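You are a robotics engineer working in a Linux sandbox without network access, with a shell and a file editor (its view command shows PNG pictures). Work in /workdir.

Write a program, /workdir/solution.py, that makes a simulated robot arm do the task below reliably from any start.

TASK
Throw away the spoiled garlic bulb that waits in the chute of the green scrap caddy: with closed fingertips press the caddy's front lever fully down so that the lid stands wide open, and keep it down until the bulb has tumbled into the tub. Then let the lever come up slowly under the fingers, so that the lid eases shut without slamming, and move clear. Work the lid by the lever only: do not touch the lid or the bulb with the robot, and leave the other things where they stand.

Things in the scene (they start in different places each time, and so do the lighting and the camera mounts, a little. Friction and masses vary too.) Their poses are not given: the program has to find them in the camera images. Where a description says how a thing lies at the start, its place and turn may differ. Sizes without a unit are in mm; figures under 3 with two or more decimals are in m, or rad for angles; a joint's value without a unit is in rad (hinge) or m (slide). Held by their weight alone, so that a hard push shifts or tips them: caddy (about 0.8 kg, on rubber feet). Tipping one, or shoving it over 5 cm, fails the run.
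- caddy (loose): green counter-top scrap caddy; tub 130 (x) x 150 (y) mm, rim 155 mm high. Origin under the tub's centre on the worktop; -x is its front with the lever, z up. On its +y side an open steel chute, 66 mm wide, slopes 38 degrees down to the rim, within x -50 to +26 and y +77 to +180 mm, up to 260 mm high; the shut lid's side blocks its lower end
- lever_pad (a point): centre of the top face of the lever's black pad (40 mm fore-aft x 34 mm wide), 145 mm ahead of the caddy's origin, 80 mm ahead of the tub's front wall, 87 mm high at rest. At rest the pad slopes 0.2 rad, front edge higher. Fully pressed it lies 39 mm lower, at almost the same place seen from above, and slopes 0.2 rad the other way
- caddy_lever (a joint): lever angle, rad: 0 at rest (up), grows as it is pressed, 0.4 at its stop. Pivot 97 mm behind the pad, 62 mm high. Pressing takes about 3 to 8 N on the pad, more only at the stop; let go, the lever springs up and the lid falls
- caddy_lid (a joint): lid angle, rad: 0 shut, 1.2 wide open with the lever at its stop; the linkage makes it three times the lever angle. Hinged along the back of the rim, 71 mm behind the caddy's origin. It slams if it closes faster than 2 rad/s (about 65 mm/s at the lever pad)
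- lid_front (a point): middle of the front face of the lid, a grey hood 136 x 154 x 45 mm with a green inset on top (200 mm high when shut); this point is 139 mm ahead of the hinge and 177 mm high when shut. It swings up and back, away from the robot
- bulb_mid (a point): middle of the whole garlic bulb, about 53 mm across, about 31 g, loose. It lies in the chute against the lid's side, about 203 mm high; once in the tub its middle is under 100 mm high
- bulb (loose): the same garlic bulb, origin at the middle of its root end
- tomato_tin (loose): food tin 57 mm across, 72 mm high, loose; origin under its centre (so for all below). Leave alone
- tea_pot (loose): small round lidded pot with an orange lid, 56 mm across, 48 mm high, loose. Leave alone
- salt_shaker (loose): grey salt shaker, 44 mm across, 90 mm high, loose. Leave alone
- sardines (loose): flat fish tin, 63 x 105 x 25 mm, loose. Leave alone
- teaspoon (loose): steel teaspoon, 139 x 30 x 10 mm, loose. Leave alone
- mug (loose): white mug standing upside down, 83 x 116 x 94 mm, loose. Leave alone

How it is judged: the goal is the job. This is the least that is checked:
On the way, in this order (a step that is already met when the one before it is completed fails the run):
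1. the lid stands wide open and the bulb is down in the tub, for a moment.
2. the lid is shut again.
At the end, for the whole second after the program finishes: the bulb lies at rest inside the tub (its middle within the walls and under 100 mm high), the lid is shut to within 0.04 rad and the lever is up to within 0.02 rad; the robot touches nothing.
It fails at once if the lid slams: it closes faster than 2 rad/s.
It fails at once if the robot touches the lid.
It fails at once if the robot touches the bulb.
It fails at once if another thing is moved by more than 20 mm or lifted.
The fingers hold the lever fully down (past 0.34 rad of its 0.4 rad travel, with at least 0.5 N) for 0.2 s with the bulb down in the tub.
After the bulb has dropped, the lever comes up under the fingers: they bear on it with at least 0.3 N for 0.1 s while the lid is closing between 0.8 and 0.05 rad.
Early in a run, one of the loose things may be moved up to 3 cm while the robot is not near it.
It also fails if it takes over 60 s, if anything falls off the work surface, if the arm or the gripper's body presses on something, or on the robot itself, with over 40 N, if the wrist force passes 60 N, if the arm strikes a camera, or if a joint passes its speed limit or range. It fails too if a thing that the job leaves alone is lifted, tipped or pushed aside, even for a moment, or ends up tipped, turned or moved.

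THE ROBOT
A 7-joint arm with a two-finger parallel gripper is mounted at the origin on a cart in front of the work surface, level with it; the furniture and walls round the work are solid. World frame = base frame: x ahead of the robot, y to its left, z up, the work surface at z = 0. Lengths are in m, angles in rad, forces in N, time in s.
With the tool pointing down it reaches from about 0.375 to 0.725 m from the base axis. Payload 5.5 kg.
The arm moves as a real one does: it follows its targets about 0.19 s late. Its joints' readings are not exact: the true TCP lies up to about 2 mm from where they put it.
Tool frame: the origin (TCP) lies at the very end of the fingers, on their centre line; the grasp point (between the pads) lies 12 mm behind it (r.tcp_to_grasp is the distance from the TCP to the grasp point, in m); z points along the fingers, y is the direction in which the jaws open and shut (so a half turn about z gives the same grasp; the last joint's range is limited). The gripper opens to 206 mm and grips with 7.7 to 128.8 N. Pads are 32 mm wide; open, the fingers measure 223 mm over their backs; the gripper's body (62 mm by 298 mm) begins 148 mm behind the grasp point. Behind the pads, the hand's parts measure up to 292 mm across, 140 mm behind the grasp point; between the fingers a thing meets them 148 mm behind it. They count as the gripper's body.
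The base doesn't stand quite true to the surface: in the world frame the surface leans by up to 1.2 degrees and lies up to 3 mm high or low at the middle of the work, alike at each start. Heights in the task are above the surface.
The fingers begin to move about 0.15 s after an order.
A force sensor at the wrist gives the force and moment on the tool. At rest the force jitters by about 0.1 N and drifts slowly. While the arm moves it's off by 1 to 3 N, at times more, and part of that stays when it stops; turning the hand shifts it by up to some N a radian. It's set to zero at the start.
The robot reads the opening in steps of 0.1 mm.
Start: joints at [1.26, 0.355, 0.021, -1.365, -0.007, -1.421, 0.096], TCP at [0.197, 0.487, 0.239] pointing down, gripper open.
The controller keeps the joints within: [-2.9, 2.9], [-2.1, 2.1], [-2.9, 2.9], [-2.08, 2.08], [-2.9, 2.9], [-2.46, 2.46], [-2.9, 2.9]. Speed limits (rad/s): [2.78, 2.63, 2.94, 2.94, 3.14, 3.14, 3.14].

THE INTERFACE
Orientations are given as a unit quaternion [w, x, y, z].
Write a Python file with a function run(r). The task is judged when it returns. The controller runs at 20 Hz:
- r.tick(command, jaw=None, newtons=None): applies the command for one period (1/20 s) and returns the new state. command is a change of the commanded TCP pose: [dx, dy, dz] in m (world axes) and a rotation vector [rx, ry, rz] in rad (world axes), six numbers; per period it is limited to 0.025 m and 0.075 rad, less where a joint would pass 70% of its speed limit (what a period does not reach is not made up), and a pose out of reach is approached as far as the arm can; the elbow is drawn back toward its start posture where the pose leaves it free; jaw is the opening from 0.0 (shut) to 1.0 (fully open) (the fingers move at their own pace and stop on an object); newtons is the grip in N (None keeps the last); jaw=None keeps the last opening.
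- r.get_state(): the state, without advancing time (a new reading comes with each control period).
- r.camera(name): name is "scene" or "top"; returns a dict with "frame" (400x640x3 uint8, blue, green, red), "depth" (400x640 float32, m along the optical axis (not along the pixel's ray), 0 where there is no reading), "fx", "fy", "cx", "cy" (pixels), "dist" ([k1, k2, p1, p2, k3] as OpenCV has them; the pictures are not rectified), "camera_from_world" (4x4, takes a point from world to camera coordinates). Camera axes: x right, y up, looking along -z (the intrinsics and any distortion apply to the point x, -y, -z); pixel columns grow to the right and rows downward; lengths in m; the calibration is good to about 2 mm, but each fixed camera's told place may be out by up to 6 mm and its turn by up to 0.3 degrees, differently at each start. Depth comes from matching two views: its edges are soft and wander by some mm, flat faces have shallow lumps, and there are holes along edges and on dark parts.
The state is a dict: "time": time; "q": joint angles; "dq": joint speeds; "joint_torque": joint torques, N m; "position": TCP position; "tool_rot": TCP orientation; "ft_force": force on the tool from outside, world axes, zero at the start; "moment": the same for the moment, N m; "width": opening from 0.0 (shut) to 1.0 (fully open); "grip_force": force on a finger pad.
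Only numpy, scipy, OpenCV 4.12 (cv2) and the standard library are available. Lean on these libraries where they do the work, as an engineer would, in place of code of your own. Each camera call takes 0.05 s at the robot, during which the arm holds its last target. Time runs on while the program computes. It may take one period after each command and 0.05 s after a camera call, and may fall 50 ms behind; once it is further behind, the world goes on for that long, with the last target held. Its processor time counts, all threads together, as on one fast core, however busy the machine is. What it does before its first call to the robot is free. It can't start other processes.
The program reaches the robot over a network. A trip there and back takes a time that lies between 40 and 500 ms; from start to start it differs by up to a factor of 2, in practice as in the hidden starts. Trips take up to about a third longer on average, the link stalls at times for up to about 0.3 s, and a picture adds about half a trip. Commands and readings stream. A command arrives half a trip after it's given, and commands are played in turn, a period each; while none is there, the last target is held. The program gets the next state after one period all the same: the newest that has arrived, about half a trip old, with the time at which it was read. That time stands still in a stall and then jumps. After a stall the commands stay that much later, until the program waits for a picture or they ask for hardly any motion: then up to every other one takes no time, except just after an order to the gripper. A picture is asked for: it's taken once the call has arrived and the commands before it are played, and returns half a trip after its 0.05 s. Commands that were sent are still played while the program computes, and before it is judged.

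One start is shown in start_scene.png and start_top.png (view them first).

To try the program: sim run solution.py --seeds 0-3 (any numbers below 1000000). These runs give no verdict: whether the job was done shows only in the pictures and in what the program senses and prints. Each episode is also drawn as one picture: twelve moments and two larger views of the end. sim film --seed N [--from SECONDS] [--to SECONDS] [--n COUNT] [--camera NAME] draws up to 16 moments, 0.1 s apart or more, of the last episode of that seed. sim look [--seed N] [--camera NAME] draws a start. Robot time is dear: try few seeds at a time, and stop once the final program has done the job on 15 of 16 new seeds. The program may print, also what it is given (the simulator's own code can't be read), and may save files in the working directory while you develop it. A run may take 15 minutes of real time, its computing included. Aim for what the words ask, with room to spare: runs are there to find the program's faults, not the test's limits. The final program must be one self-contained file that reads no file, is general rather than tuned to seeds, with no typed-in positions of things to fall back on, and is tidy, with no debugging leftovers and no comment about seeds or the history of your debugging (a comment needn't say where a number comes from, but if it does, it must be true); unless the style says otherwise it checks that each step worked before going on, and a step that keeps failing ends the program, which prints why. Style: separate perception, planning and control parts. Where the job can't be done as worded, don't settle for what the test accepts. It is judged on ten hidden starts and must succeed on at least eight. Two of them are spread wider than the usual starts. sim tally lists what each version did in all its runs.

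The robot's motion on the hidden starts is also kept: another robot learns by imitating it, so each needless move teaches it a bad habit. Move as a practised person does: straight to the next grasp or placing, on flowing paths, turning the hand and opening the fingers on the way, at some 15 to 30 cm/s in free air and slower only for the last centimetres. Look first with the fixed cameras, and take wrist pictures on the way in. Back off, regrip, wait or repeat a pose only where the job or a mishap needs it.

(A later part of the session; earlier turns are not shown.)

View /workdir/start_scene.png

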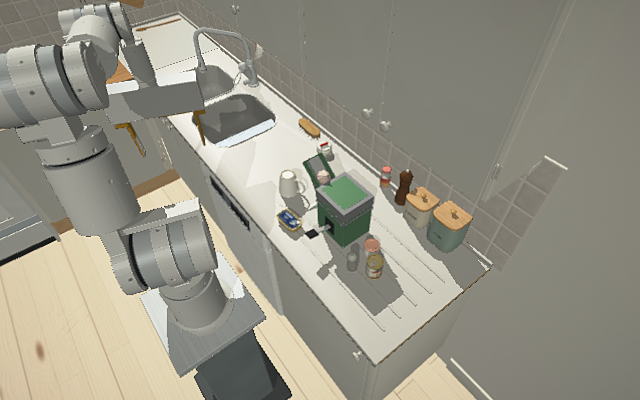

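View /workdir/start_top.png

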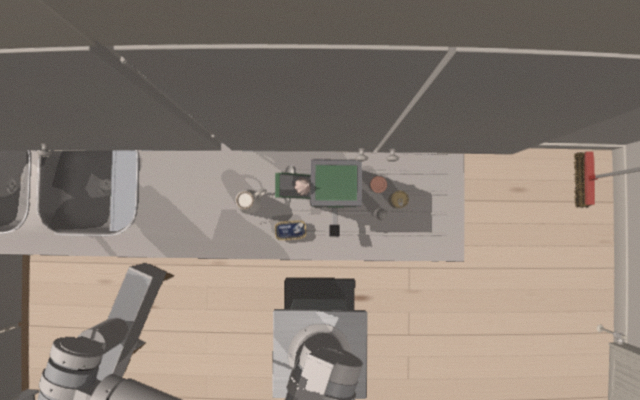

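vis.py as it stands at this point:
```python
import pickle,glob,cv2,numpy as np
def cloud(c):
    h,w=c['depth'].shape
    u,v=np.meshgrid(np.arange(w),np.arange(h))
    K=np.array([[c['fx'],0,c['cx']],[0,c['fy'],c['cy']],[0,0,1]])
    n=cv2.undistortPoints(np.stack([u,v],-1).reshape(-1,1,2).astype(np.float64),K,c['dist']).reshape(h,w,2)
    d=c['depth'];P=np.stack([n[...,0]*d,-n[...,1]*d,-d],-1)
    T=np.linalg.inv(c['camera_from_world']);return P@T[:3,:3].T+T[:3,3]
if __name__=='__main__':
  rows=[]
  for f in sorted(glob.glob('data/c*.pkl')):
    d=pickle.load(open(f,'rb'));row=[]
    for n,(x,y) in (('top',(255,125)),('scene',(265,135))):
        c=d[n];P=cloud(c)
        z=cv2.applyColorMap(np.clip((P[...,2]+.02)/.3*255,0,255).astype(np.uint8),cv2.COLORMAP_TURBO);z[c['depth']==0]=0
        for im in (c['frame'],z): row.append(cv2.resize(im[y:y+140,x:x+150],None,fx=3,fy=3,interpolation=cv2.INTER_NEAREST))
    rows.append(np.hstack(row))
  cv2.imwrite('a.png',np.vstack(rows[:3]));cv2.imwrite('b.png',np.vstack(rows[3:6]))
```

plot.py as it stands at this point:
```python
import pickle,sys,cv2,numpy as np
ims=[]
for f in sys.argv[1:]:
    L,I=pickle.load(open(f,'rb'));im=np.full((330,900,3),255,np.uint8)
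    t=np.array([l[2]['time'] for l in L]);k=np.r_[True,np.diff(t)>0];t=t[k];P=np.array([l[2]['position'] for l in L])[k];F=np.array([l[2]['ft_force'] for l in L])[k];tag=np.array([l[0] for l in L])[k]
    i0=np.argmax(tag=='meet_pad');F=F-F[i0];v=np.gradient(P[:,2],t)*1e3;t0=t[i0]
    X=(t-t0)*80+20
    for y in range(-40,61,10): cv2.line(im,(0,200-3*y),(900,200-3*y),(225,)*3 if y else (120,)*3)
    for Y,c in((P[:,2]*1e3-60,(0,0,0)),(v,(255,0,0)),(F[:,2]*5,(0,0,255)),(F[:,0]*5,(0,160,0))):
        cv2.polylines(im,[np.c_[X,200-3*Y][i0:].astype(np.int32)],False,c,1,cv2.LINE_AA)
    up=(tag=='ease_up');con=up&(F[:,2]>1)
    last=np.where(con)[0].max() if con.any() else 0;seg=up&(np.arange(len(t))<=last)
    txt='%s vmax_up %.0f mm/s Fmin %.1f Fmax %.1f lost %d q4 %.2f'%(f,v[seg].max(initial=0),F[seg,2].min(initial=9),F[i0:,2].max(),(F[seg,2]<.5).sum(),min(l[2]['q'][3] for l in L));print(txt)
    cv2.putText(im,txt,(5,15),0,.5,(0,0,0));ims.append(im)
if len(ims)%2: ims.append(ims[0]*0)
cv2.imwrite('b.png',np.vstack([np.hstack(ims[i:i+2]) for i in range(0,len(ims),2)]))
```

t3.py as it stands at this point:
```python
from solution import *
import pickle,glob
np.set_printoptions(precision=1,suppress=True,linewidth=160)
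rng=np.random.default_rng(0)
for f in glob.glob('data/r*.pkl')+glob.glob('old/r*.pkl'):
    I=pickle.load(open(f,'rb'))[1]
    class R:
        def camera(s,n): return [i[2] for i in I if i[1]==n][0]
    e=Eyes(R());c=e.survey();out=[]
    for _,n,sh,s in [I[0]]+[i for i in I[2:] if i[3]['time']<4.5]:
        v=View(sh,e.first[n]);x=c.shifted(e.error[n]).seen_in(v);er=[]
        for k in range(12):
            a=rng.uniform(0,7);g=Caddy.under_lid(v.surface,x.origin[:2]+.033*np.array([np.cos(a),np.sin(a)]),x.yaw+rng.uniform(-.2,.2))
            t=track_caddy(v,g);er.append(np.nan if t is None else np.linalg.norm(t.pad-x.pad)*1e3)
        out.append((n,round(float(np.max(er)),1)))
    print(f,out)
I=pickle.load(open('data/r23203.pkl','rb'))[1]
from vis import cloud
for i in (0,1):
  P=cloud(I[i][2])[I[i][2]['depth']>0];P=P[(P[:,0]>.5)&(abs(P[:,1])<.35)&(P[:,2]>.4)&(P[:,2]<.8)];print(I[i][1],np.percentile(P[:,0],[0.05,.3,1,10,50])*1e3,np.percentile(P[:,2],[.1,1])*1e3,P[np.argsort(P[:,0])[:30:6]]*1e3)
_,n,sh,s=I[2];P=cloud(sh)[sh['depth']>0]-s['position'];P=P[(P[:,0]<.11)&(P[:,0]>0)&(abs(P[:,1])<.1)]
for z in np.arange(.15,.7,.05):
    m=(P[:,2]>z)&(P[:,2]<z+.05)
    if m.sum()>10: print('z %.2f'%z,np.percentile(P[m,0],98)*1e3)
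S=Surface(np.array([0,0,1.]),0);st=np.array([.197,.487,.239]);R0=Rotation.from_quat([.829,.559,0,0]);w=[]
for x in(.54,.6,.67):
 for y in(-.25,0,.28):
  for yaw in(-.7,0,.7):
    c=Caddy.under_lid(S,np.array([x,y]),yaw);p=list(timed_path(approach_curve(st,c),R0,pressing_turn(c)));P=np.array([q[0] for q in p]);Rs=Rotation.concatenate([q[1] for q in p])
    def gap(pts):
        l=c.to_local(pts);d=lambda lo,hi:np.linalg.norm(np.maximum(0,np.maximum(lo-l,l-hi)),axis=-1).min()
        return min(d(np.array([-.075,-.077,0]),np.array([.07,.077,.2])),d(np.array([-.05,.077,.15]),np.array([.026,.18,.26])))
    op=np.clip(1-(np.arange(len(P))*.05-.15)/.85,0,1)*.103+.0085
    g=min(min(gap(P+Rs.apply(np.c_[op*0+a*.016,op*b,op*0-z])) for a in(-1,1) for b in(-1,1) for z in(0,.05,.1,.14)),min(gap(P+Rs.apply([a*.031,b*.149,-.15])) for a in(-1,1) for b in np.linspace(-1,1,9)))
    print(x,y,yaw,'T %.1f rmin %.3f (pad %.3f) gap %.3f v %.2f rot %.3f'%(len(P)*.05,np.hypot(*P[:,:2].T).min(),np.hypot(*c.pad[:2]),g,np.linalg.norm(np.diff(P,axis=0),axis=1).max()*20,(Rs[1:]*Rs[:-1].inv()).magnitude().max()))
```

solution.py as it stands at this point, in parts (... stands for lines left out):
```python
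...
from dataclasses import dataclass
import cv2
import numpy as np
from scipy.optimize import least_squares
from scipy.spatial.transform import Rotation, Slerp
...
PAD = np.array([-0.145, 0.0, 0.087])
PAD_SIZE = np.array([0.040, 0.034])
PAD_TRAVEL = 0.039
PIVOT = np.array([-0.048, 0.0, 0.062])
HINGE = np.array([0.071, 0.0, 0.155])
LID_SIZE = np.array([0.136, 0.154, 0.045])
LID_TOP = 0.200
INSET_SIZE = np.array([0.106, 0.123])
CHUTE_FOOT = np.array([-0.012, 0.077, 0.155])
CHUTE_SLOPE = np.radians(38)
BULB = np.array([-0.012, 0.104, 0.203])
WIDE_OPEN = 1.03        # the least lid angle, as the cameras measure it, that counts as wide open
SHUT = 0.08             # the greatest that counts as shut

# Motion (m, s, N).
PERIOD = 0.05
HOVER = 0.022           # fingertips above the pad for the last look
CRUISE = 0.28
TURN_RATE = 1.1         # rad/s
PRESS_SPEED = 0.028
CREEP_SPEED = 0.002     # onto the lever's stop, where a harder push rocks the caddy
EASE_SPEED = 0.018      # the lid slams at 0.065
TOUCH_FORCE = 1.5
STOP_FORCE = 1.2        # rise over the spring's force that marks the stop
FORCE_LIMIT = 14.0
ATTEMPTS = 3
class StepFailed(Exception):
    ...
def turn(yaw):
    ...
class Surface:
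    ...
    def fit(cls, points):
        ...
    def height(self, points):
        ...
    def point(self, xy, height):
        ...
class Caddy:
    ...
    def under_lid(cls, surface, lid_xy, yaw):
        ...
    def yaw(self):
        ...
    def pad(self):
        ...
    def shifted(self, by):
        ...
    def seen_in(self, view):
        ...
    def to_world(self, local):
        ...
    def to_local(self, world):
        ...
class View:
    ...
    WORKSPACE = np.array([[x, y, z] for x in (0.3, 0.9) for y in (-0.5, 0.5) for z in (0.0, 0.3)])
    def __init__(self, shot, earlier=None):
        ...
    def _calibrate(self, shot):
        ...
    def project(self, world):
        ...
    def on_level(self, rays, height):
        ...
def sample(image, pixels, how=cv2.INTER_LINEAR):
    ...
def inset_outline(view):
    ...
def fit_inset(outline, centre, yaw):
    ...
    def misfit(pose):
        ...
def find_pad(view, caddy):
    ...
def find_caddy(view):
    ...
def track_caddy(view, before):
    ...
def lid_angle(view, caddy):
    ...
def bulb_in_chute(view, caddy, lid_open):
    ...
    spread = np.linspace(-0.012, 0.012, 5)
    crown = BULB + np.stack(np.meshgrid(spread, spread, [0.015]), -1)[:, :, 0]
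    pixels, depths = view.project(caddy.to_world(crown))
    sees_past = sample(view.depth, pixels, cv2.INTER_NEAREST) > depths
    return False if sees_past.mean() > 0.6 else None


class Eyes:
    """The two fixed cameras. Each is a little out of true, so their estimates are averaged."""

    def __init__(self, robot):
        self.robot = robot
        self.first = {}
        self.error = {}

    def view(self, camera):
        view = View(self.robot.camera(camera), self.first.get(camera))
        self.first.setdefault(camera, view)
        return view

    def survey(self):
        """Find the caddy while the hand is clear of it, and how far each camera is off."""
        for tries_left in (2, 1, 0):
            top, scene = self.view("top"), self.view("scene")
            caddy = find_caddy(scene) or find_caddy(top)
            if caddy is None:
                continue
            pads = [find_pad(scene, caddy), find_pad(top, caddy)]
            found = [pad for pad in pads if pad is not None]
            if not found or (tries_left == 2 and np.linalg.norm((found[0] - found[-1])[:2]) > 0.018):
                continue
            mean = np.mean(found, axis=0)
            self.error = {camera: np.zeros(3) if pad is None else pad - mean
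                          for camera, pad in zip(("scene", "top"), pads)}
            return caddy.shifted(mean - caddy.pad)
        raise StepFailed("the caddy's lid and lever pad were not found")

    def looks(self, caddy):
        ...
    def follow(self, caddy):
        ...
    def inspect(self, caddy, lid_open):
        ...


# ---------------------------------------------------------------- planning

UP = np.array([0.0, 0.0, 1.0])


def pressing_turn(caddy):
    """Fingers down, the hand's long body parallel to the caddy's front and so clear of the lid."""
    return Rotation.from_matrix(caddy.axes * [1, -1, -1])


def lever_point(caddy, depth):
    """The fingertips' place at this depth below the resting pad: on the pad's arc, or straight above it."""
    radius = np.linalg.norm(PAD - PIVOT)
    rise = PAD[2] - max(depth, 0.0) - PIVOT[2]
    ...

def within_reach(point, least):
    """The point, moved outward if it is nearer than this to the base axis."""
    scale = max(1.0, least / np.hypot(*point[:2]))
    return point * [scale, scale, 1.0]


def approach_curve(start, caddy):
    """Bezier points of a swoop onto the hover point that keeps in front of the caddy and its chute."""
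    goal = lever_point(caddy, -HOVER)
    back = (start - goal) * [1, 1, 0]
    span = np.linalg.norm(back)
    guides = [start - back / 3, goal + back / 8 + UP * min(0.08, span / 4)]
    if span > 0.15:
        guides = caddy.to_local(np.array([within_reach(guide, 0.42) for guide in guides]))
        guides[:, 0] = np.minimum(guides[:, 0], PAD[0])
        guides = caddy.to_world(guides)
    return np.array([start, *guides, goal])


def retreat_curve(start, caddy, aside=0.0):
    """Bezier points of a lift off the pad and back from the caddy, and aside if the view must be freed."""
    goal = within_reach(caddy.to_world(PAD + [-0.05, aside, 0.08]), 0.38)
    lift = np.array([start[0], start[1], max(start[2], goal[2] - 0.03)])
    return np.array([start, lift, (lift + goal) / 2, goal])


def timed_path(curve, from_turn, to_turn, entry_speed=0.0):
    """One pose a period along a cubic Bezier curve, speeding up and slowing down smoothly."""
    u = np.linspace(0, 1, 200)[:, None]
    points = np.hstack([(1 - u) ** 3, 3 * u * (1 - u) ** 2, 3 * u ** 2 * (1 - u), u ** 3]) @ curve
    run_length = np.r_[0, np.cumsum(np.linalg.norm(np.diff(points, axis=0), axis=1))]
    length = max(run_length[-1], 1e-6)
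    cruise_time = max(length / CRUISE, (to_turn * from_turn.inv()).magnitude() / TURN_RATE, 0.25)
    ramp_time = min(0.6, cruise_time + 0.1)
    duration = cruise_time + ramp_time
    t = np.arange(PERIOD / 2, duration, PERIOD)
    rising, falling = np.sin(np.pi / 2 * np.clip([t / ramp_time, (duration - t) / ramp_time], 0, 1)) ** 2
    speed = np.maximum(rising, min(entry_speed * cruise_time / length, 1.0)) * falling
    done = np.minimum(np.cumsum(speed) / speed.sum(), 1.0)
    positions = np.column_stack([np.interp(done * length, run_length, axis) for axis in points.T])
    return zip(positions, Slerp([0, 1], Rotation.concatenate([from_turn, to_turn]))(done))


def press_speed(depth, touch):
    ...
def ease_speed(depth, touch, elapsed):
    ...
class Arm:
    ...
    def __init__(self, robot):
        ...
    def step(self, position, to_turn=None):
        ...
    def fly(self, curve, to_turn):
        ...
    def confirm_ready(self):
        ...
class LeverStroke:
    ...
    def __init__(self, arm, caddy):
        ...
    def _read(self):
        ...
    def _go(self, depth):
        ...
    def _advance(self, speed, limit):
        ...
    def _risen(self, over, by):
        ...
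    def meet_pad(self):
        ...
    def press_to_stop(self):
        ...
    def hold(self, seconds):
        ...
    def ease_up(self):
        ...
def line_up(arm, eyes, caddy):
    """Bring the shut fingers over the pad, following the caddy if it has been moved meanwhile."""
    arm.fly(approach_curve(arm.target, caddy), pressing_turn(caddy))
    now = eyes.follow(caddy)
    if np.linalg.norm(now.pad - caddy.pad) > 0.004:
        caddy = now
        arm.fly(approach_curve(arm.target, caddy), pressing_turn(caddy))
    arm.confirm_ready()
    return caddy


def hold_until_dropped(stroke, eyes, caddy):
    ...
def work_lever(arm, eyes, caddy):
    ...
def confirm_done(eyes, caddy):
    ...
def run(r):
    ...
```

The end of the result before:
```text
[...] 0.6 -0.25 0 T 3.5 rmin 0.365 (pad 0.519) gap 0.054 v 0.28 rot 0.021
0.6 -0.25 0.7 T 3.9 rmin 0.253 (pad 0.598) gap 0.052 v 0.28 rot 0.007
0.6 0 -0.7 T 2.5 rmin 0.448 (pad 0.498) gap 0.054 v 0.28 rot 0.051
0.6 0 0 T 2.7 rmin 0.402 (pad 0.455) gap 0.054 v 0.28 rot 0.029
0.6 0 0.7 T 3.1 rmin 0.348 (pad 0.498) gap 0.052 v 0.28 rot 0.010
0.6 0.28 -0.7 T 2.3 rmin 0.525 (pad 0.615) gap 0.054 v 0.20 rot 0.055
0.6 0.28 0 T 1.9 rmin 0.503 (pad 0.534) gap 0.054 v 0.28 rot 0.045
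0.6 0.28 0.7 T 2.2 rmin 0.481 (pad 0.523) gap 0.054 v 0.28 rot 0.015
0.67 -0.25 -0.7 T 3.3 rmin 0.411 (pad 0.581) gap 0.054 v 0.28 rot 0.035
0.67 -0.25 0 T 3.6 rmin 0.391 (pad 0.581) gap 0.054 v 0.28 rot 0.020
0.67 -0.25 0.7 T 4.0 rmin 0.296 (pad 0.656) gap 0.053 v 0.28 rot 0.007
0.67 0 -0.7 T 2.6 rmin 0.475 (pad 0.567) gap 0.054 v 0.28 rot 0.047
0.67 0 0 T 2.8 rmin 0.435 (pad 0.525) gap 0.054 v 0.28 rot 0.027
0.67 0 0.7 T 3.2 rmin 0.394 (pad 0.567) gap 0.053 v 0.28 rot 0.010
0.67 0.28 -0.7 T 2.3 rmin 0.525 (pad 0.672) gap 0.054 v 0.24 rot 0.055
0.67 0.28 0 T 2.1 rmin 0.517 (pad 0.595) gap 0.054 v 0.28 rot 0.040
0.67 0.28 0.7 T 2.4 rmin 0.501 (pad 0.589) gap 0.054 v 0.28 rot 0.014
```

```bash
cd /workdir; cat > t4.py <<'E'
from vis import *
for f in glob.glob('data/r*.pkl')+glob.glob('old/r*.pkl'):
    I=pickle.load(open(f,'rb'))[1];o=[]
    for _,n,sh,s in I[2:]:
        if n!='top':continue
        P=cloud(sh)[sh['depth']>0];P=P[P[:,0]<.585]-s['position'];m=(P[:,2]>.42)&(P[:,2]<.6)&(abs(P[:,1])<.2)&(P[:,0]>-.05)
        o.append((np.percentile(P[m,0],99.5).round(3).item(),np.percentile(P[m,2],[5,50,95]).round(2).tolist()))
    print(f,o)
E
python3 t4.py
python3 - <<'E'
s=open('solution.py').read()
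def rep(a,b):
    global s
    assert s.count(a)==1,a
    s=s.replace(a,b)
rep('''        guides = caddy.to_local(np.array([within_reach(guide, 0.42) for guide in guides]))
        guides[:, 0] = np.minimum(guides[:, 0], PAD[0])
        guides = caddy.to_world(guides)
''','''        guides = [within_reach(guide, 0.45) for guide in guides]
        guides[1] = guides[1] - caddy.axes[:, 0] * max(0.0, caddy.to_local(guides[1])[0] - PAD[0])
''')
rep('''def pressing_turn(caddy):
    """Fingers down, the hand's long body parallel to the caddy's front and so clear of the lid."""
    return Rotation.from_matrix(caddy.axes * [1, -1, -1])
''','''def pressing_turn(caddy, overhang):
    """Fingers down, the hand's long body parallel to the caddy's front and so clear of the lid.

    The hand leans back as far as it takes to keep the wrist off the overhanging furniture.
    """
    lean = np.clip((caddy.pad[0] + WRIST_ROOM - overhang) / WRIST_HEIGHT, 0.0, 0.2)
    return Rotation.from_euler("y", -lean) * Rotation.from_matrix(caddy.axes * [1, -1, -1])
''')
s=s.replace("pressing_turn(caddy))","pressing_turn(caddy, eyes.overhang))")
rep('''class Eyes:''','''def overhang_front(view):
    """The least x of what hangs over the worktop at the height of the wrist."""
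    x = view.points[(view.height > 0.4) & (view.height < 0.8), 0]
    x = np.sort(x[x > 0.5])
    return x[10] if len(x) > 10 else np.inf


class Eyes:''')
rep('''    def survey(self):''','''    @property
    def overhang(self):
        return overhang_front(self.first["top"])

    def survey(self):''')
rep("CRUISE =","WRIST_HEIGHT = 0.47     # above the fingertips\nWRIST_ROOM = 0.11       # the wrist's reach ahead of the fingertips, with a margin\nCRUISE =")
open('solution.py','w').write(s)
E
sed -i 's/pressing_turn(c)/pressing_turn(c,.6)/; s/print(f,out)/print(f,e.overhang)/' t3.py; python3 t3.py | grep -v '^z'
```

```text
data/r36024.pkl [(0.044, [0.48, 0.51, 0.52])]
data/r23203.pkl [(0.048, [0.48, 0.52, 0.52])]
data/r36490.pkl [(0.058, [0.49, 0.52, 0.55]), (0.059, [0.49, 0.52, 0.57]), (0.06, [0.48, 0.51, 0.53]), (0.055, [0.48, 0.51, 0.53])]
data/r58905.pkl [(0.078, [0.49, 0.51, 0.54])]
data/r60767.pkl [(0.049, [0.48, 0.51, 0.52])]
data/r72676.pkl [(0.05, [0.48, 0.51, 0.52])]
old/r84790.pkl [(0.06, [0.49, 0.52, 0.53])]
old/r87318.pkl [(0.046, [0.47, 0.51, 0.52]), (0.046, [0.47, 0.51, 0.53]), (0.045, [0.48, 0.51, 0.52]), (0.042, [0.48, 0.51, 0.52])]
old/r00506.pkl [(0.072, [0.49, 0.52, 0.59]), (0.068, [0.49, 0.51, 0.54]), (0.069, [0.49, 0.51, 0.54])]
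old/r76656.pkl [(0.06, [0.49, 0.52, 0.53])]
data/r36024.pkl 0.5946308152440445
data/r23203.pkl 0.6034205155726019
data/r36490.pkl 0.6010458606071407
data/r58905.pkl 0.6037024020408136
data/r60767.pkl 0.6011181045571652
data/r72676.pkl 0.6067168226928311
old/r84790.pkl 0.6034131492618474
old/r87318.pkl 0.5988939157194504
old/r00506.pkl 0.6028447045460892
old/r76656.pkl 0.6051241542637222
top [603.1 605.  622.4 625.9 629.3] [421.4 489.5] [[ 601.4 -153.1  543.2]
 [ 603.4  -79.3  547.5]
 [ 603.5 -148.5  544.3]
 [ 603.9  -84.2  543.7]
 [ 604.1  -88.5  524.3]]
scene [599.3 603.8 621.6 626.8 630. ] [470. 492.] [[ 596.7  -89.5  534.8]
 [ 599.1  -90.1  540.8]
 [ 599.5 -158.1  533.6]
 [ 600.   -93.3  539. ]
 [ 600.8 -163.3  539.7]]
0.54 -0.25 -0.7 T 3.2 rmin 0.386 (pad 0.457) gap 0.054 v 0.28 rot 0.037
0.54 -0.25 0 T 3.4 rmin 0.355 (pad 0.467) gap 0.054 v 0.28 rot 0.021
0.54 -0.25 0.7 T 3.8 rmin 0.347 (pad 0.550) gap 0.000 v 0.28 rot 0.008
0.54 0 -0.7 T 2.4 rmin 0.428 (pad 0.439) gap 0.054 v 0.28 rot 0.054
0.54 0 0 T 2.6 rmin 0.385 (pad 0.395) gap 0.054 v 0.28 rot 0.030
0.54 0 0.7 T 3.0 rmin 0.374 (pad 0.439) gap 0.009 v 0.28 rot 0.010
0.54 0.28 -0.7 T 2.3 rmin 0.524 (pad 0.569) gap 0.054 v 0.17 rot 0.055
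0.54 0.28 0 T 1.8 rmin 0.479 (pad 0.484) gap 0.054 v 0.28 rot 0.051
0.54 0.28 0.7 T 2.1 rmin 0.453 (pad 0.468) gap 0.051 v 0.28 rot 0.017
0.6 -0.25 -0.7 T 3.2 rmin 0.399 (pad 0.514) gap 0.054 v 0.28 rot 0.036
0.6 -0.25 0 T 3.5 rmin 0.376 (pad 0.519) gap 0.054 v 0.28 rot 0.021
0.6 -0.25 0.7 T 3.8 rmin 0.373 (pad 0.598) gap 0.005 v 0.28 rot 0.008
0.6 0 -0.7 T 2.5 rmin 0.448 (pad 0.498) gap 0.054 v 0.28 rot 0.051
0.6 0 0 T 2.7 rmin 0.417 (pad 0.455) gap 0.054 v 0.28 rot 0.029
0.6 0 0.7 T 3.0 rmin 0.401 (pad 0.498) gap 0.032 v 0.28 rot 0.010
0.6 0.28 -0.7 T 2.3 rmin 0.525 (pad 0.615) gap 0.054 v 0.20 rot 0.055
0.6 0.28 0 T 1.9 rmin 0.503 (pad 0.534) gap 0.054 v 0.28 rot 0.045
0.6 0.28 0.7 T 2.2 rmin 0.481 (pad 0.523) gap 0.054 v 0.28 rot 0.015
0.67 -0.25 -0.7 T 3.3 rmin 0.424 (pad 0.581) gap 0.054 v 0.28 rot 0.035
0.67 -0.25 0 T 3.6 rmin 0.403 (pad 0.581) gap 0.054 v 0.28 rot 0.020
0.67 -0.25 0.7 T 3.9 rmin 0.397 (pad 0.656) gap 0.022 v 0.28 rot 0.008
0.67 0 -0.7 T 2.6 rmin 0.475 (pad 0.567) gap 0.054 v 0.28 rot 0.047
0.67 0 0 T 2.8 rmin 0.437 (pad 0.525) gap 0.054 v 0.28 rot 0.027
0.67 0 0.7 T 3.1 rmin 0.429 (pad 0.567) gap 0.044 v 0.28 rot 0.010
0.67 0.28 -0.7 T 2.3 rmin 0.525 (pad 0.672) gap 0.054 v 0.24 rot 0.055
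0.67 0.28 0 T 2.1 rmin 0.517 (pad 0.595) gap 0.054 v 0.28 rot 0.040
0.67 0.28 0.7 T 2.4 rmin 0.501 (pad 0.589) gap 0.054 v 0.28 rot 0.014
```

```bash
cd /workdir; python3 - <<'E'
s=open('solution.py').read()
def rep(a,b):
    global s
    assert s.count(a)==1,a
    s=s.replace(a,b)
a=s.index('def approach_curve');b=s.index('def retreat_curve')
s=s[:a]+'''def bezier(*controls):
    u = np.linspace(0, 1, 200)[:, None]
    return np.hstack([(1 - u) ** 3, 3 * u * (1 - u) ** 2, 3 * u ** 2 * (1 - u), u ** 3]) @ np.array(controls)


def chute_gap(curve, caddy):
    """The least distance from a curve to the chute's bounding box."""
    local = caddy.to_local(curve)
    return np.linalg.norm(local - np.clip(local, *CHUTE_BOX), axis=1).min()


def approach_curve(start, caddy):
    """A swoop from the front onto the hover point, bowed round the base and arched over the chute if need be."""
    goal = lever_point(caddy, -HOVER)
    back = (start - goal) * [1, 1, 0]
    span = np.linalg.norm(back)
    first, second = start - back / 3, goal + back / 8 + UP * min(0.08, span / 4)
    if span > 0.15:
        first, second = within_reach(first, 0.45), within_reach(second, 0.45)
        second = second - caddy.axes[:, 0] * max(0.0, caddy.to_local(second)[0] - PAD[0])
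    for arch in np.arange(0.0, 0.25, 0.02):
        curve = bezier(start, first + UP * arch, second + UP * arch, goal)
        if chute_gap(curve, caddy) > 0.06:
            return curve
    raise StepFailed("there is no clear way past the chute")


'''+s[b:]
rep('"""Bezier points of a lift off','"""A lift off')
rep("return np.array([start, lift, (lift + goal) / 2, goal])","return bezier(start, lift, (lift + goal) / 2, goal)")
rep('''along a cubic Bezier curve, speeding up and slowing down smoothly."""
    u = np.linspace(0, 1, 200)[:, None]
    points = np.hstack([(1 - u) ** 3, 3 * u * (1 - u) ** 2, 3 * u ** 2 * (1 - u), u ** 3]) @ curve
''','''along a curve, speeding up and slowing down smoothly."""
''')
rep("np.diff(points, axis=0)","np.diff(curve, axis=0)");rep("in points.T])","in curve.T])")
rep("CHUTE_SLOPE =","CHUTE_BOX = np.array([[-0.050, 0.077, 0.0], [0.026, 0.180, 0.260]])\nCHUTE_SLOPE =")
open('solution.py','w').write(s)
E
python3 t3.py | grep ' T ' | sort -k10 -n | head -8
cat > inject.py <<'E'

_n={'s':0,'f':0}
_sv,_fo=Eyes.survey,Eyes.follow
def _survey(self):
    c=_sv(self);_n['s']+=1
    return c.shifted(np.array([-.02,.022,0])) if _n['s']==1 else c
def _follow(self,c):
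    o=_fo(self,c);_n['f']+=1
    return o.shifted(-o.axes[:,0]*.045) if _n['f']==1 and MISS else o
Eyes.survey,Eyes.follow=_survey,_follow
E
mv data/r*.pkl old
(cat solution.py; echo "MISS=0;WRIST_ROOM=.17"; cat inject.py logger.py) > e.py; sim run e.py --seeds 20 | grep -v drawn
(cat solution.py; echo "MISS=1"; cat inject.py logger.py) > e.py; sim run e.py --seeds 21;python3 plot.py data/r*.pkl
```

```text
0.54 -0.25 -0.7 T 3.2 rmin 0.386 (pad 0.457) gap 0.054 v 0.28 rot 0.037
0.54 -0.25 0 T 3.4 rmin 0.355 (pad 0.467) gap 0.054 v 0.28 rot 0.021
seed 20: ran (16.41 s)
  peaks (forces smoothed over 0.04 s; joint_speed as a share of its limit): {'wrist_N': 12.43, 'joint_speed': 0.23}
  printed:
    survey t=0.53 (array([428.8, -60.1,  91.8]), 0.9, array([ 1.5,  0.7, -1.8]))
    follow t=3.79 (array([ 19.5, -23.1,   0.7]), 0.3)
    meet_pad t=5.98 touch 1.5
    press_to_stop t=9.45 travel 41.6 F [1.9 2.4 2.9 4.2 5.  5.7]
    inspect t=9.77 (np.float64(1.1200000000000003), False)
    inspect t=14.39 (np.float64(1.3877787807814457e-17), False)
    Done: chute seen empty, lid seen shut.
    log 11820
1 run
seed 21: ran (23.75 s)
  peaks (forces smoothed over 0.04 s; joint_speed as a share of its limit): {'wrist_N': 10.27, 'joint_speed': 0.18}
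  printed:
    survey t=0.49 (array([404.9, 189.3,  91.2]), -16.1, array([-3.2, -4.1,  4.2]))
    follow t=2.79 (array([-23.3,  -8.6,   0.4]), -0.0)
    Attempt 1 failed: the fingers did not meet the lever pad.
    survey t=11.59 (array([424.8, 167.5,  91.2]), -16.1, array([-3.2, -4.3,  4.2]))
    follow t=13.18 (array([-0.1,  0.9, -0. ]), 0.0)
    meet_pad t=14.64 touch 3.1
    press_to_stop t=16.99 travel 39.5 F [3.3 3.5 4.6 5.4 6.2 7.2]
    inspect t=17.28 (np.float64(1.1700000000000002), False)
    inspect t=21.80 (np.float64(0.010000000000000016), False)
    Done: chute seen empty, lid seen shut.
    log 12849
seed 21 drawn, picture: /workdir/pics/film_20_21.png
1 run
data/r11820.pkl vmax_up 23 mm/s Fmin 1.7 Fmax 10.6 lost 0 q4 -1.86
data/r12849.pkl vmax_up 27 mm/s Fmin -0.7 Fmax 9.1 lost 54 q4 -1.88
Traceback (most recent call last):
  File "/workdir/t3.py", line 29, in <module>
    c=Caddy.under_lid(S,np.array([x,y]),yaw);p=list(timed_path(approach_curve(st,c),R0,pressing_turn(c,.6)));P=np.array([q[0] for q in p]);Rs=Rotation.concatenate([q[1] for q in p])
                                                               ~~~~~~~~~~~~~~^^^^^^
  File "/workdir/solution.py", line 397, in approach_curve
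    raise StepFailed("there is no clear way past the chute")
solution.StepFailed: there is no clear way past the chute
```

```bash
cd /workdir; python3 - <<'E'
s=open('solution.py').read()
s=s.replace("second + UP * arch, goal)","second + (UP - caddy.axes[:, 0] / 2) * arch, goal)")
open('solution.py','w').write(s)
E
python3 t3.py | grep ' T ' | sort -k10 -n | head -8; cat solution.py
```

```text
"""Drop the garlic bulb into the scrap caddy by working the caddy's lever.

Perception finds the caddy in the fixed cameras, planning lays out the hand's paths,
control streams them and presses by feel, and run() ties the steps together.
"""
from dataclasses import dataclass

import cv2
import numpy as np
from scipy.optimize import least_squares
from scipy.spatial.transform import Rotation, Slerp

# Caddy geometry (m, rad) in its own frame: -x is the front, z is height above the worktop.
PAD = np.array([-0.145, 0.0, 0.087])
PAD_SIZE = np.array([0.040, 0.034])
PAD_TRAVEL = 0.039
PIVOT = np.array([-0.048, 0.0, 0.062])
HINGE = np.array([0.071, 0.0, 0.155])
LID_SIZE = np.array([0.136, 0.154, 0.045])
LID_TOP = 0.200
INSET_SIZE = np.array([0.106, 0.123])
CHUTE_FOOT = np.array([-0.012, 0.077, 0.155])
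CHUTE_BOX = np.array([[-0.050, 0.077, 0.0], [0.026, 0.180, 0.260]])
CHUTE_SLOPE = np.radians(38)
BULB = np.array([-0.012, 0.104, 0.203])
WIDE_OPEN = 1.03        # the least lid angle, as the cameras measure it, that counts as wide open
SHUT = 0.08             # the greatest that counts as shut

# Motion (m, s, N).
PERIOD = 0.05
HOVER = 0.022           # fingertips above the pad for the last look
WRIST_HEIGHT = 0.47     # above the fingertips
WRIST_ROOM = 0.11       # the wrist's reach ahead of the fingertips, with a margin
CRUISE = 0.28
TURN_RATE = 1.1         # rad/s
PRESS_SPEED = 0.028
CREEP_SPEED = 0.002     # onto the lever's stop, where a harder push rocks the caddy
EASE_SPEED = 0.018      # the lid slams at 0.065
TOUCH_FORCE = 1.5
STOP_FORCE = 1.2        # rise over the spring's force that marks the stop
FORCE_LIMIT = 14.0
ATTEMPTS = 3


class StepFailed(Exception):
    """A step of the job did not work; the message says why."""


# ---------------------------------------------------------------- perception

def turn(yaw):
    return np.array([[np.cos(yaw), -np.sin(yaw)], [np.sin(yaw), np.cos(yaw)]])


@dataclass
class Surface:
    """The worktop's plane, normal . p = offset."""
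    normal: np.ndarray
    offset: float

    @classmethod
    def fit(cls, points):
        """Fit the plane to those points that lie near z = 0 within the arm's reach."""
        reach = np.hypot(points[:, 0], points[:, 1])
        near = points[(np.abs(points[:, 2]) < 0.035) & (points[:, 0] > 0.35) & (reach < 0.8)][::3]
        if len(near) < 300:
            raise StepFailed("the worktop is not in view")
        rows = np.column_stack([near[:, :2], np.ones(len(near))])
        keep = np.ones(len(near), bool)
        for band in (0.015, 0.010, 0.007, 0.007):
            a, b, c = plane = np.linalg.lstsq(rows[keep], near[keep, 2], rcond=None)[0]
            keep = np.abs(rows @ plane - near[:, 2]) < band
        scale = np.linalg.norm([a, b, 1.0])
        return cls(np.array([-a, -b, 1.0]) / scale, c / scale)

    def height(self, points):
        return points @ self.normal - self.offset

    def point(self, xy, height):
        return np.array([*xy, (self.offset + height - self.normal[:2] @ xy) / self.normal[2]])


@dataclass
class Caddy:
    """The caddy's origin and axes in the world frame."""
    origin: np.ndarray
    axes: np.ndarray

    @classmethod
    def under_lid(cls, surface, lid_xy, yaw):
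        up = surface.normal
        left = np.cross(up, [np.cos(yaw), np.sin(yaw), 0.0])
        left /= np.linalg.norm(left)
        origin = surface.point(lid_xy, LID_TOP) - LID_TOP * up
        return cls(origin, np.column_stack([np.cross(left, up), left, up]))

    @property
    def yaw(self):
        return np.arctan2(self.axes[1, 0], self.axes[0, 0])

    @property
    def pad(self):
        return self.to_world(PAD)

    def shifted(self, by):
        return Caddy(self.origin + by, self.axes)

    def seen_in(self, view):
        """The same pose, stood on the worktop as this view measures it."""
        return self.shifted(-view.surface.height(self.origin) * view.surface.normal)

    def to_world(self, local):
        return np.asarray(local) @ self.axes.T + self.origin

    def to_local(self, world):
        return (world - self.origin) @ self.axes


class View:
    """One picture, cropped to the arm's workspace, with a world point for each pixel."""

    WORKSPACE = np.array([[x, y, z] for x in (0.3, 0.9) for y in (-0.5, 0.5) for z in (0.0, 0.3)])

    def __init__(self, shot, earlier=None):
        """An earlier view from the same camera lends its crop, rays and worktop."""
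        if earlier is None:
            self._calibrate(shot)
        else:
            self.__dict__.update(earlier.__dict__)
        self.colour = shot["frame"][self.crop]
        self.depth = shot["depth"][self.crop]
        self.valid = self.depth > 0
        self.points = self.eye + self.rays * self.depth[..., None]
        if earlier is None:
            self.surface = Surface.fit(self.points[self.valid])
        self.height = np.where(self.valid, self.surface.height(self.points), np.nan)

    def _calibrate(self, shot):
        self.matrix = np.array([[shot["fx"], 0, shot["cx"]], [0, shot["fy"], shot["cy"]], [0, 0, 1]])
        self.dist = np.asarray(shot["dist"], float)
        self.extrinsic = np.diag([1, -1, -1]) @ np.asarray(shot["camera_from_world"])[:3]
        self.eye = -self.extrinsic[:, :3].T @ self.extrinsic[:, 3]
        self.corner = np.zeros(2, int)
        box, _ = self.project(self.WORKSPACE)
        self.corner = np.maximum(box.min(axis=0), 0).astype(int)
        end = np.minimum(box.max(axis=0), shot["depth"].shape[::-1]).astype(int)
        self.crop = np.s_[self.corner[1]:end[1], self.corner[0]:end[0]]
        pixels = np.dstack(np.mgrid[self.crop][::-1]).astype(float)
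        flat = cv2.undistortPoints(pixels.reshape(-1, 1, 2), self.matrix, self.dist)
        self.rays = np.dstack([flat.reshape(pixels.shape), np.ones(pixels.shape[:2])]) @ self.extrinsic[:, :3]

    def project(self, world):
        """Pixels (column, row within the crop) and depths of world points."""
        seen = world.reshape(-1, 3) @ self.extrinsic[:, :3].T + self.extrinsic[:, 3]
        pixels, _ = cv2.projectPoints(seen, np.zeros(3), np.zeros(3), self.matrix, self.dist)
        shape = world.shape[:-1]
        return pixels.reshape(*shape, 2) - self.corner, seen[:, 2].reshape(shape)

    def on_level(self, rays, height):
        """Where rays meet the plane at this height above the worktop."""
        along = (height - self.surface.height(self.eye)) / (rays @ self.surface.normal)
        return self.eye + rays * along[..., None]


def sample(image, pixels, how=cv2.INTER_LINEAR):
    """The image's values at a 2-D array of pixels."""
    return cv2.remap(image.astype(np.float32), pixels.astype(np.float32), None, how,
                     borderMode=cv2.BORDER_REPLICATE)


def inset_outline(view):
    """World xy of the outline of the shut lid's green inset, without the parts that are hidden."""
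    blue, green, red = cv2.split(view.colour.astype(np.float32))
    greenness = (green - (red + blue) / 2) / (green + 10)
    level = np.abs(view.height - LID_TOP) < 0.015
    seed = cv2.morphologyEx(((greenness > 0.08) & (level | ~view.valid)).astype(np.uint8),
                            cv2.MORPH_OPEN, np.ones((3, 3)))
    count, labels = cv2.connectedComponents(seed)
    areas = np.bincount(labels[level], minlength=count)[1:]
    if count < 2 or areas.max() < 60:
        return None
    inset = labels == 1 + areas.argmax()
    around = cv2.dilate(inset.astype(np.uint8), np.ones((5, 5)))
    zoom = 4
    fine = cv2.resize(greenness * around, None, fx=zoom, fy=zoom) > np.median(greenness[inset]) / 2
    contours, _ = cv2.findContours(fine.astype(np.uint8), cv2.RETR_EXTERNAL, cv2.CHAIN_APPROX_NONE)
    pixels = (max(contours, key=cv2.contourArea)[::2] + 0.5) / zoom - 0.5
    in_front = cv2.dilate((view.height > LID_TOP + 0.035).astype(np.uint8), np.ones((7, 7)))
    pixels = pixels[sample(in_front, pixels, cv2.INTER_NEAREST)[:, 0] == 0]
    if len(pixels) < 40:
        return None
    return view.on_level(sample(view.rays, pixels)[:, 0], LID_TOP)[:, :2]


def fit_inset(outline, centre, yaw):
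    """Fit the inset's rectangle from a guess; returns centre, yaw and the share of outline that fits."""
    def misfit(pose):
        return (np.abs((outline - pose[:2]) @ turn(pose[2])) - INSET_SIZE / 2).max(axis=1)

    fit = least_squares(misfit, [*centre, yaw], loss="soft_l1", f_scale=0.002, x_scale=[1, 1, 15])
    return fit.x[:2], fit.x[2], np.mean(np.abs(fit.fun) < 0.004)


def find_pad(view, caddy):
    """Centre of the black pad at rest, searched around where this caddy pose puts it, or None."""
    caddy = caddy.seen_in(view)
    cell = 0.002
    steps = np.arange(-28, 29) * cell
    grid = caddy.to_world(PAD + np.stack(np.meshgrid(steps, steps, [-0.002], indexing="ij"), -1)[:, :, 0])
    pixels, _ = view.project(grid)
    brightness = sample(view.colour.max(axis=2), pixels)
    elsewhere = sample(np.abs(view.height - PAD[2]) > 0.045, pixels) > 0.5
    box = np.round(PAD_SIZE / cell).astype(int)
    shade = cv2.blur(np.where(elsewhere, 255, brightness), tuple(box[::-1]))
    darkest = np.unravel_index(shade.argmin(), shade.shape)
    window = np.zeros(shade.shape, np.uint8)
    window[darkest] = 1
    window = cv2.dilate(window, np.ones(box + 6)) > 0
    black, bright = np.percentile(brightness[window], 20), np.percentile(brightness, 80)
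    dark = window & ~elsewhere & (brightness < black + 0.25 * (bright - black))
    pad = cv2.morphologyEx(dark.astype(np.uint8), cv2.MORPH_OPEN, np.ones((5, 5))) > 0
    if black > 0.6 * bright or not 0.5 < pad.sum() / box.prod() < 1.5:
        return None
    return grid[pad].mean(axis=0) + 0.002 * caddy.axes[:, 2]


def find_caddy(view):
    """The caddy's pose from its shut lid in full view, its front toward the robot, or None."""
    outline = inset_outline(view)
    if outline is None:
        return None
    centre, _, angle = cv2.minAreaRect(outline.astype(np.float32))
    fits = [fit_inset(outline, centre, np.radians(angle % 90 - quarter)) for quarter in (0, 90)]
    lid, yaw, share = max(fits, key=lambda fit: fit[2])
    return Caddy.under_lid(view.surface, lid, yaw) if share > 0.7 else None


def track_caddy(view, before):
    """The caddy's pose near an earlier one, from what shows of its shut lid, or None."""
    outline = inset_outline(view)
    if outline is None:
        return None
    lid, yaw, share = fit_inset(outline, before.to_world([0, 0, LID_TOP])[:2], before.yaw)
    sides = np.abs((outline - lid) @ turn(yaw)) > INSET_SIZE / 2 - 0.004
    if share < 0.7 or len(outline) < 75 or sides.sum(axis=0).min() < 14:
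        return None
    return Caddy.under_lid(view.surface, lid, yaw)


def lid_angle(view, caddy):
    """The angle at which the lid's box best fits the points seen above the rim, or None."""
    local = caddy.to_local(view.points[view.height > HINGE[2] + 0.015]) - HINGE
    radius = np.hypot(local[:, 0], local[:, 2])
    x, _, z = local[(np.abs(local[:, 1]) < 0.06) & (radius > 0.09) & (radius < 0.155)].T
    angles = np.arange(-0.1, 1.4, 0.02)[:, None]
    along = z * np.sin(angles) - x * np.cos(angles)
    across = z * np.cos(angles) + x * np.sin(angles)
    to_faces = np.maximum(along - (HINGE[0] + LID_SIZE[0] / 2), across - LID_SIZE[2])
    on_lid = (along > 0) & (across > 0)
    support = (np.exp(-(to_faces / 0.005) ** 2) * on_lid).sum(axis=1)
    return angles[support > 0.85 * support.max()].mean() if support.max() > 60 else None


def bulb_in_chute(view, caddy, lid_open):
    """Whether the bulb lies in the chute, or None if this view doesn't show the chute's foot."""
    x, y, z = (caddy.to_local(view.points[view.valid]) - CHUTE_FOOT).T
    above_floor = z * np.cos(CHUTE_SLOPE) - np.maximum(y, 0) * np.sin(CHUTE_SLOPE)
    in_chute = (np.abs(x) < 0.018) & (y > (-0.015 if lid_open else 0.012)) & (y < 0.07)
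    if np.sum(in_chute & (above_floor > 0.025) & (above_floor < 0.06)) >= 15:
        return True
    spread = np.linspace(-0.012, 0.012, 5)
    crown = BULB + np.stack(np.meshgrid(spread, spread, [0.015]), -1)[:, :, 0]
    pixels, depths = view.project(caddy.to_world(crown))
    sees_past = sample(view.depth, pixels, cv2.INTER_NEAREST) > depths
    return False if sees_past.mean() > 0.6 else None


def overhang_front(view):
    """The least x of what hangs over the worktop at the height of the wrist."""
    x = view.points[(view.height > 0.4) & (view.height < 0.8), 0]
    x = np.sort(x[x > 0.5])
    return x[10] if len(x) > 10 else np.inf


class Eyes:
    """The two fixed cameras. Each is a little out of true, so their estimates are averaged."""

    def __init__(self, robot):
        self.robot = robot
        self.first = {}
        self.error = {}

    def view(self, camera):
        view = View(self.robot.camera(camera), self.first.get(camera))
        self.first.setdefault(camera, view)
        return view

    @property
    def overhang(self):
        return overhang_front(self.first["top"])

    def survey(self):
        """Find the caddy while the hand is clear of it, and how far each camera is off."""
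        for tries_left in (2, 1, 0):
            top, scene = self.view("top"), self.view("scene")
            caddy = find_caddy(scene) or find_caddy(top)
            if caddy is None:
                continue
            pads = [find_pad(scene, caddy), find_pad(top, caddy)]
            found = [pad for pad in pads if pad is not None]
            if not found or (tries_left == 2 and np.linalg.norm((found[0] - found[-1])[:2]) > 0.018):
                continue
            mean = np.mean(found, axis=0)
            self.error = {camera: np.zeros(3) if pad is None else pad - mean
                          for camera, pad in zip(("scene", "top"), pads)}
            return caddy.shifted(mean - caddy.pad)
        raise StepFailed("the caddy's lid and lever pad were not found")

    def looks(self, caddy):
        """Each camera's view in turn, taken only when asked for, with the caddy as it would see it."""
        sight = (caddy.origin - self.first["scene"].eye)[:2]
        hand_in_the_way = sight @ caddy.axes[:2, 0] > 0.6 * np.linalg.norm(sight)
        for camera in ("top", "scene") if hand_in_the_way else ("scene", "top"):
            view = self.view(camera)
            yield view, caddy.shifted(self.error[camera]).seen_in(view)

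    def follow(self, caddy):
        """The caddy's present pose, in case it has been moved."""
        for view, expected in self.looks(caddy):
            seen = track_caddy(view, expected)
            if seen is not None:
                return seen.shifted(caddy.origin - expected.origin)
        raise StepFailed("the caddy's lid is not in view")

    def inspect(self, caddy, lid_open):
        """The lid's angle and whether the bulb is in the chute; None for what neither camera shows."""
        angle = bulb = None
        for view, expected in self.looks(caddy):
            angle = lid_angle(view, expected) if angle is None else angle
            bulb = bulb_in_chute(view, expected, lid_open) if bulb is None else bulb
            if angle is not None and bulb is not None:
                break
        return angle, bulb


# ---------------------------------------------------------------- planning

UP = np.array([0.0, 0.0, 1.0])


def pressing_turn(caddy, overhang):
    """Fingers down, the hand's long body parallel to the caddy's front and so clear of the lid.

    The hand leans back as far as it takes to keep the wrist off the overhanging furniture.
    """
    lean = np.clip((caddy.pad[0] + WRIST_ROOM - overhang) / WRIST_HEIGHT, 0.0, 0.2)
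    return Rotation.from_euler("y", -lean) * Rotation.from_matrix(caddy.axes * [1, -1, -1])


def lever_point(caddy, depth):
    """The fingertips' place at this depth below the resting pad: on the pad's arc, or straight above it."""
    radius = np.linalg.norm(PAD - PIVOT)
    rise = PAD[2] - max(depth, 0.0) - PIVOT[2]
    return caddy.to_world([PIVOT[0] - np.sqrt(radius ** 2 - rise ** 2), 0.0, PAD[2] - depth])


def within_reach(point, least):
    """The point, moved outward if it is nearer than this to the base axis."""
    scale = max(1.0, least / np.hypot(*point[:2]))
    return point * [scale, scale, 1.0]


def bezier(*controls):
    u = np.linspace(0, 1, 200)[:, None]
    return np.hstack([(1 - u) ** 3, 3 * u * (1 - u) ** 2, 3 * u ** 2 * (1 - u), u ** 3]) @ np.array(controls)


def chute_gap(curve, caddy):
    """The least distance from a curve to the chute's bounding box."""
    local = caddy.to_local(curve)
    return np.linalg.norm(local - np.clip(local, *CHUTE_BOX), axis=1).min()


def approach_curve(start, caddy):
    """A swoop from the front onto the hover point, bowed round the base and arched over the chute if need be."""
    goal = lever_point(caddy, -HOVER)
    back = (start - goal) * [1, 1, 0]
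    span = np.linalg.norm(back)
    first, second = start - back / 3, goal + back / 8 + UP * min(0.08, span / 4)
    if span > 0.15:
        first, second = within_reach(first, 0.45), within_reach(second, 0.45)
        second = second - caddy.axes[:, 0] * max(0.0, caddy.to_local(second)[0] - PAD[0])
    for arch in np.arange(0.0, 0.25, 0.02):
        curve = bezier(start, first + UP * arch, second + (UP - caddy.axes[:, 0] / 2) * arch, goal)
        if chute_gap(curve, caddy) > 0.06:
            return curve
    raise StepFailed("there is no clear way past the chute")


def retreat_curve(start, caddy, aside=0.0):
    """A lift off the pad and back from the caddy, and aside if the view must be freed."""
    goal = within_reach(caddy.to_world(PAD + [-0.05, aside, 0.08]), 0.38)
    lift = np.array([start[0], start[1], max(start[2], goal[2] - 0.03)])
    return bezier(start, lift, (lift + goal) / 2, goal)


def timed_path(curve, from_turn, to_turn, entry_speed=0.0):
    """One pose a period along a curve, speeding up and slowing down smoothly."""
    run_length = np.r_[0, np.cumsum(np.linalg.norm(np.diff(curve, axis=0), axis=1))]
    length = max(run_length[-1], 1e-6)
    cruise_time = max(length / CRUISE, (to_turn * from_turn.inv()).magnitude() / TURN_RATE, 0.25)
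    ramp_time = min(0.6, cruise_time + 0.1)
    duration = cruise_time + ramp_time
    t = np.arange(PERIOD / 2, duration, PERIOD)
    rising, falling = np.sin(np.pi / 2 * np.clip([t / ramp_time, (duration - t) / ramp_time], 0, 1)) ** 2
    speed = np.maximum(rising, min(entry_speed * cruise_time / length, 1.0)) * falling
    done = np.minimum(np.cumsum(speed) / speed.sum(), 1.0)
    positions = np.column_stack([np.interp(done * length, run_length, axis) for axis in curve.T])
    return zip(positions, Slerp([0, 1], Rotation.concatenate([from_turn, to_turn]))(done))


def press_speed(depth, touch):
    """Brisk over the lever's travel, slowing to a creep just before its stop."""
    to_stop = touch + PAD_TRAVEL - depth
    return np.interp(to_stop, [0.0, 0.003, 0.011], [CREEP_SPEED, 0.009, PRESS_SPEED])


def ease_speed(depth, touch, elapsed):
    """Gentle at first, as the arm's joints stick and then catch up, and again as the lid meets the rim."""
    landing = np.interp(depth - touch, [-0.006, -0.002, 0.002, 0.008],
                        [EASE_SPEED, 0.012, 0.012, EASE_SPEED])
    return min(0.004 + 0.010 * elapsed, landing)


# ---------------------------------------------------------------- control

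class Arm:
    """Streams absolute tool poses to the robot, fingers shut."""

    def __init__(self, robot):
        self.robot = robot
        self.state = robot.get_state()
        self.target = np.array(self.state["position"])
        self.turn = Rotation.from_quat(np.roll(self.state["tool_rot"], -1))
        self.speed = 0.0

    def step(self, position, to_turn=None):
        to_turn = self.turn if to_turn is None else to_turn
        move = position - self.target
        self.state = self.robot.tick(np.r_[move, (to_turn * self.turn.inv()).as_rotvec()], jaw=0.0)
        self.target, self.turn, self.speed = position, to_turn, np.linalg.norm(move) / PERIOD

    def fly(self, curve, to_turn):
        for position, on_the_way in timed_path(curve, self.turn, to_turn, self.speed):
            self.step(position, on_the_way)

    def confirm_ready(self):
        """Make sure that the hand has come to its target and the fingers have shut."""
        self.state = self.robot.get_state()
        for _ in range(round(1.5 / PERIOD)):
            miss = np.linalg.norm(self.state["position"] - self.target)
            if miss < 0.006 and self.state["width"] < 0.02:
                return
            self.step(self.target)
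        self.target = np.array(self.state["position"])
        self.turn = Rotation.from_quat(np.roll(self.state["tool_rot"], -1))
        raise StepFailed(f"the hand is {miss * 1000:.0f} mm off its place, opening {self.state['width']:.2f}")


class LeverStroke:
    """One stroke of the lever by feel. Depths are measured down from where the resting pad was seen."""

    def __init__(self, arm, caddy):
        self.arm, self.caddy = arm, caddy
        self.depth = -HOVER
        self.touch = None
        self.read_at = None
        self.depths, self.forces = [], []
        self._read()

    def _read(self):
        state = self.arm.state
        if state["time"] != self.read_at:
            self.read_at = state["time"]
            self.depths.append(PAD[2] - self.caddy.to_local(state["position"])[2])
            self.forces.append(state["ft_force"] @ self.caddy.axes[:, 2])

    def _go(self, depth):
        self.depth = depth
        self.arm.step(lever_point(self.caddy, depth))
        self._read()

    def _advance(self, speed, limit):
        self._go(min(self.depth + speed * PERIOD, limit))
        if self.forces[-1] - self.forces[0] > FORCE_LIMIT:
            raise StepFailed("the fingers met something hard")

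    def _risen(self, over, by):
        return len(self.forces) > 3 and min(self.forces[-2:]) > over + by

    def meet_pad(self):
        """Come down until the pad pushes back, and note the depth of first touch."""
        for tick in range(round(3.5 / PERIOD)):
            self._advance(PRESS_SPEED * min(1.0, (tick + 1) / 4), PAD_TRAVEL - 0.012)
            if self.depths[-1] > -0.012 and self._risen(np.median(self.forces), TOUCH_FORCE):
                self.touch = np.clip(0.0, self.depths[-3], self.depths[-2])
                return
        raise StepFailed("the fingers did not meet the lever pad")

    def press_to_stop(self):
        """Press on until the force steps up at the stop or the travel is used up, then hold there."""
        limit = self.touch + PAD_TRAVEL + 0.005
        earliest = max(self.touch + PAD_TRAVEL - 0.006, self.depths[-1] + 0.001)
        for _ in range(round(7.0 / PERIOD)):
            self._advance(press_speed(self.depth, self.touch), limit)
            behind = self.depths[-1] - np.array(self.depths)
            spring = np.array(self.forces)[(behind > 0.001) & (behind < 0.008)]
            if self.depths[-1] > earliest and len(spring) and self._risen(np.median(spring), STOP_FORCE):
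                self._go(min(self.depths[-2] + 0.0003, self.depth))
                return
            if self.depths[-1] > limit - 0.001:
                return
        raise StepFailed("the lever would not go down")

    def hold(self, seconds):
        for _ in range(round(seconds / PERIOD)):
            self._go(self.depth)

    def ease_up(self):
        """Let the lever rise under the fingers until they are just off the pad."""
        touch = 0.0 if self.touch is None else self.touch
        elapsed = 0.0
        while self.depth > touch - 0.007:
            self._go(self.depth - ease_speed(self.depth, touch, elapsed) * PERIOD)
            elapsed += PERIOD


# ---------------------------------------------------------------- the job

def line_up(arm, eyes, caddy):
    """Bring the shut fingers over the pad, following the caddy if it has been moved meanwhile."""
    arm.fly(approach_curve(arm.target, caddy), pressing_turn(caddy, eyes.overhang))
    now = eyes.follow(caddy)
    if np.linalg.norm(now.pad - caddy.pad) > 0.004:
        caddy = now
        arm.fly(approach_curve(arm.target, caddy), pressing_turn(caddy, eyes.overhang))
    arm.confirm_ready()
    return caddy


def hold_until_dropped(stroke, eyes, caddy):
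    """Keep the lever down until the lid is seen wide open and the chute empty."""
    for _ in range(5):
        angle, bulb = eyes.inspect(caddy, lid_open=True)
        if angle is not None and angle < WIDE_OPEN:
            trouble = f"the lid opened only to {angle:.2f} rad"
            stroke.press_to_stop()
        elif bulb:
            trouble = "the bulb stays in the chute"
            stroke.hold(0.3)
        else:
            if bulb is None:
                stroke.hold(1.5)    # the chute is hidden: allow the bulb ample time, and check afterwards
            return
    raise StepFailed(trouble)


def work_lever(arm, eyes, caddy):
    """Press, wait for the bulb and let the lid down; the lever is eased up whatever goes wrong."""
    stroke = LeverStroke(arm, caddy)
    try:
        stroke.meet_pad()
        stroke.press_to_stop()
        hold_until_dropped(stroke, eyes, caddy)
    finally:
        stroke.ease_up()


def confirm_done(eyes, caddy):
    angle, bulb = eyes.inspect(caddy, lid_open=False)
    if bulb:
        raise StepFailed("the bulb is still in the chute")
    if angle is not None and angle > SHUT:
        raise StepFailed(f"the lid stays open at {angle:.2f} rad")
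    print("Done: chute", "not in view," if bulb is None else "seen empty,",
          "lid", "not in view." if angle is None else "seen shut.")


def run(r):
    arm, eyes = Arm(r), Eyes(r)
    for attempt in range(1, ATTEMPTS + 1):
        caddy = None
        try:
            caddy = eyes.survey()
            caddy = line_up(arm, eyes, caddy)
            work_lever(arm, eyes, caddy)
            arm.fly(retreat_curve(arm.target, caddy), arm.turn)
            confirm_done(eyes, caddy)
            return
        except StepFailed as trouble:
            print(f"Attempt {attempt} failed: {trouble}.")
            if caddy is not None:
                arm.fly(retreat_curve(arm.target, caddy, aside=0.15), arm.turn)
    print("Giving up.")
Traceback (most recent call last):
  File "/workdir/t3.py", line 17, in <module>
    I=pickle.load(open('data/r23203.pkl','rb'))[1]
                  ~~~~^^^^^^^^^^^^^^^^^^^^^^^^
FileNotFoundError: [Errno 2] No such file or directory: 'data/r23203.pkl'
```

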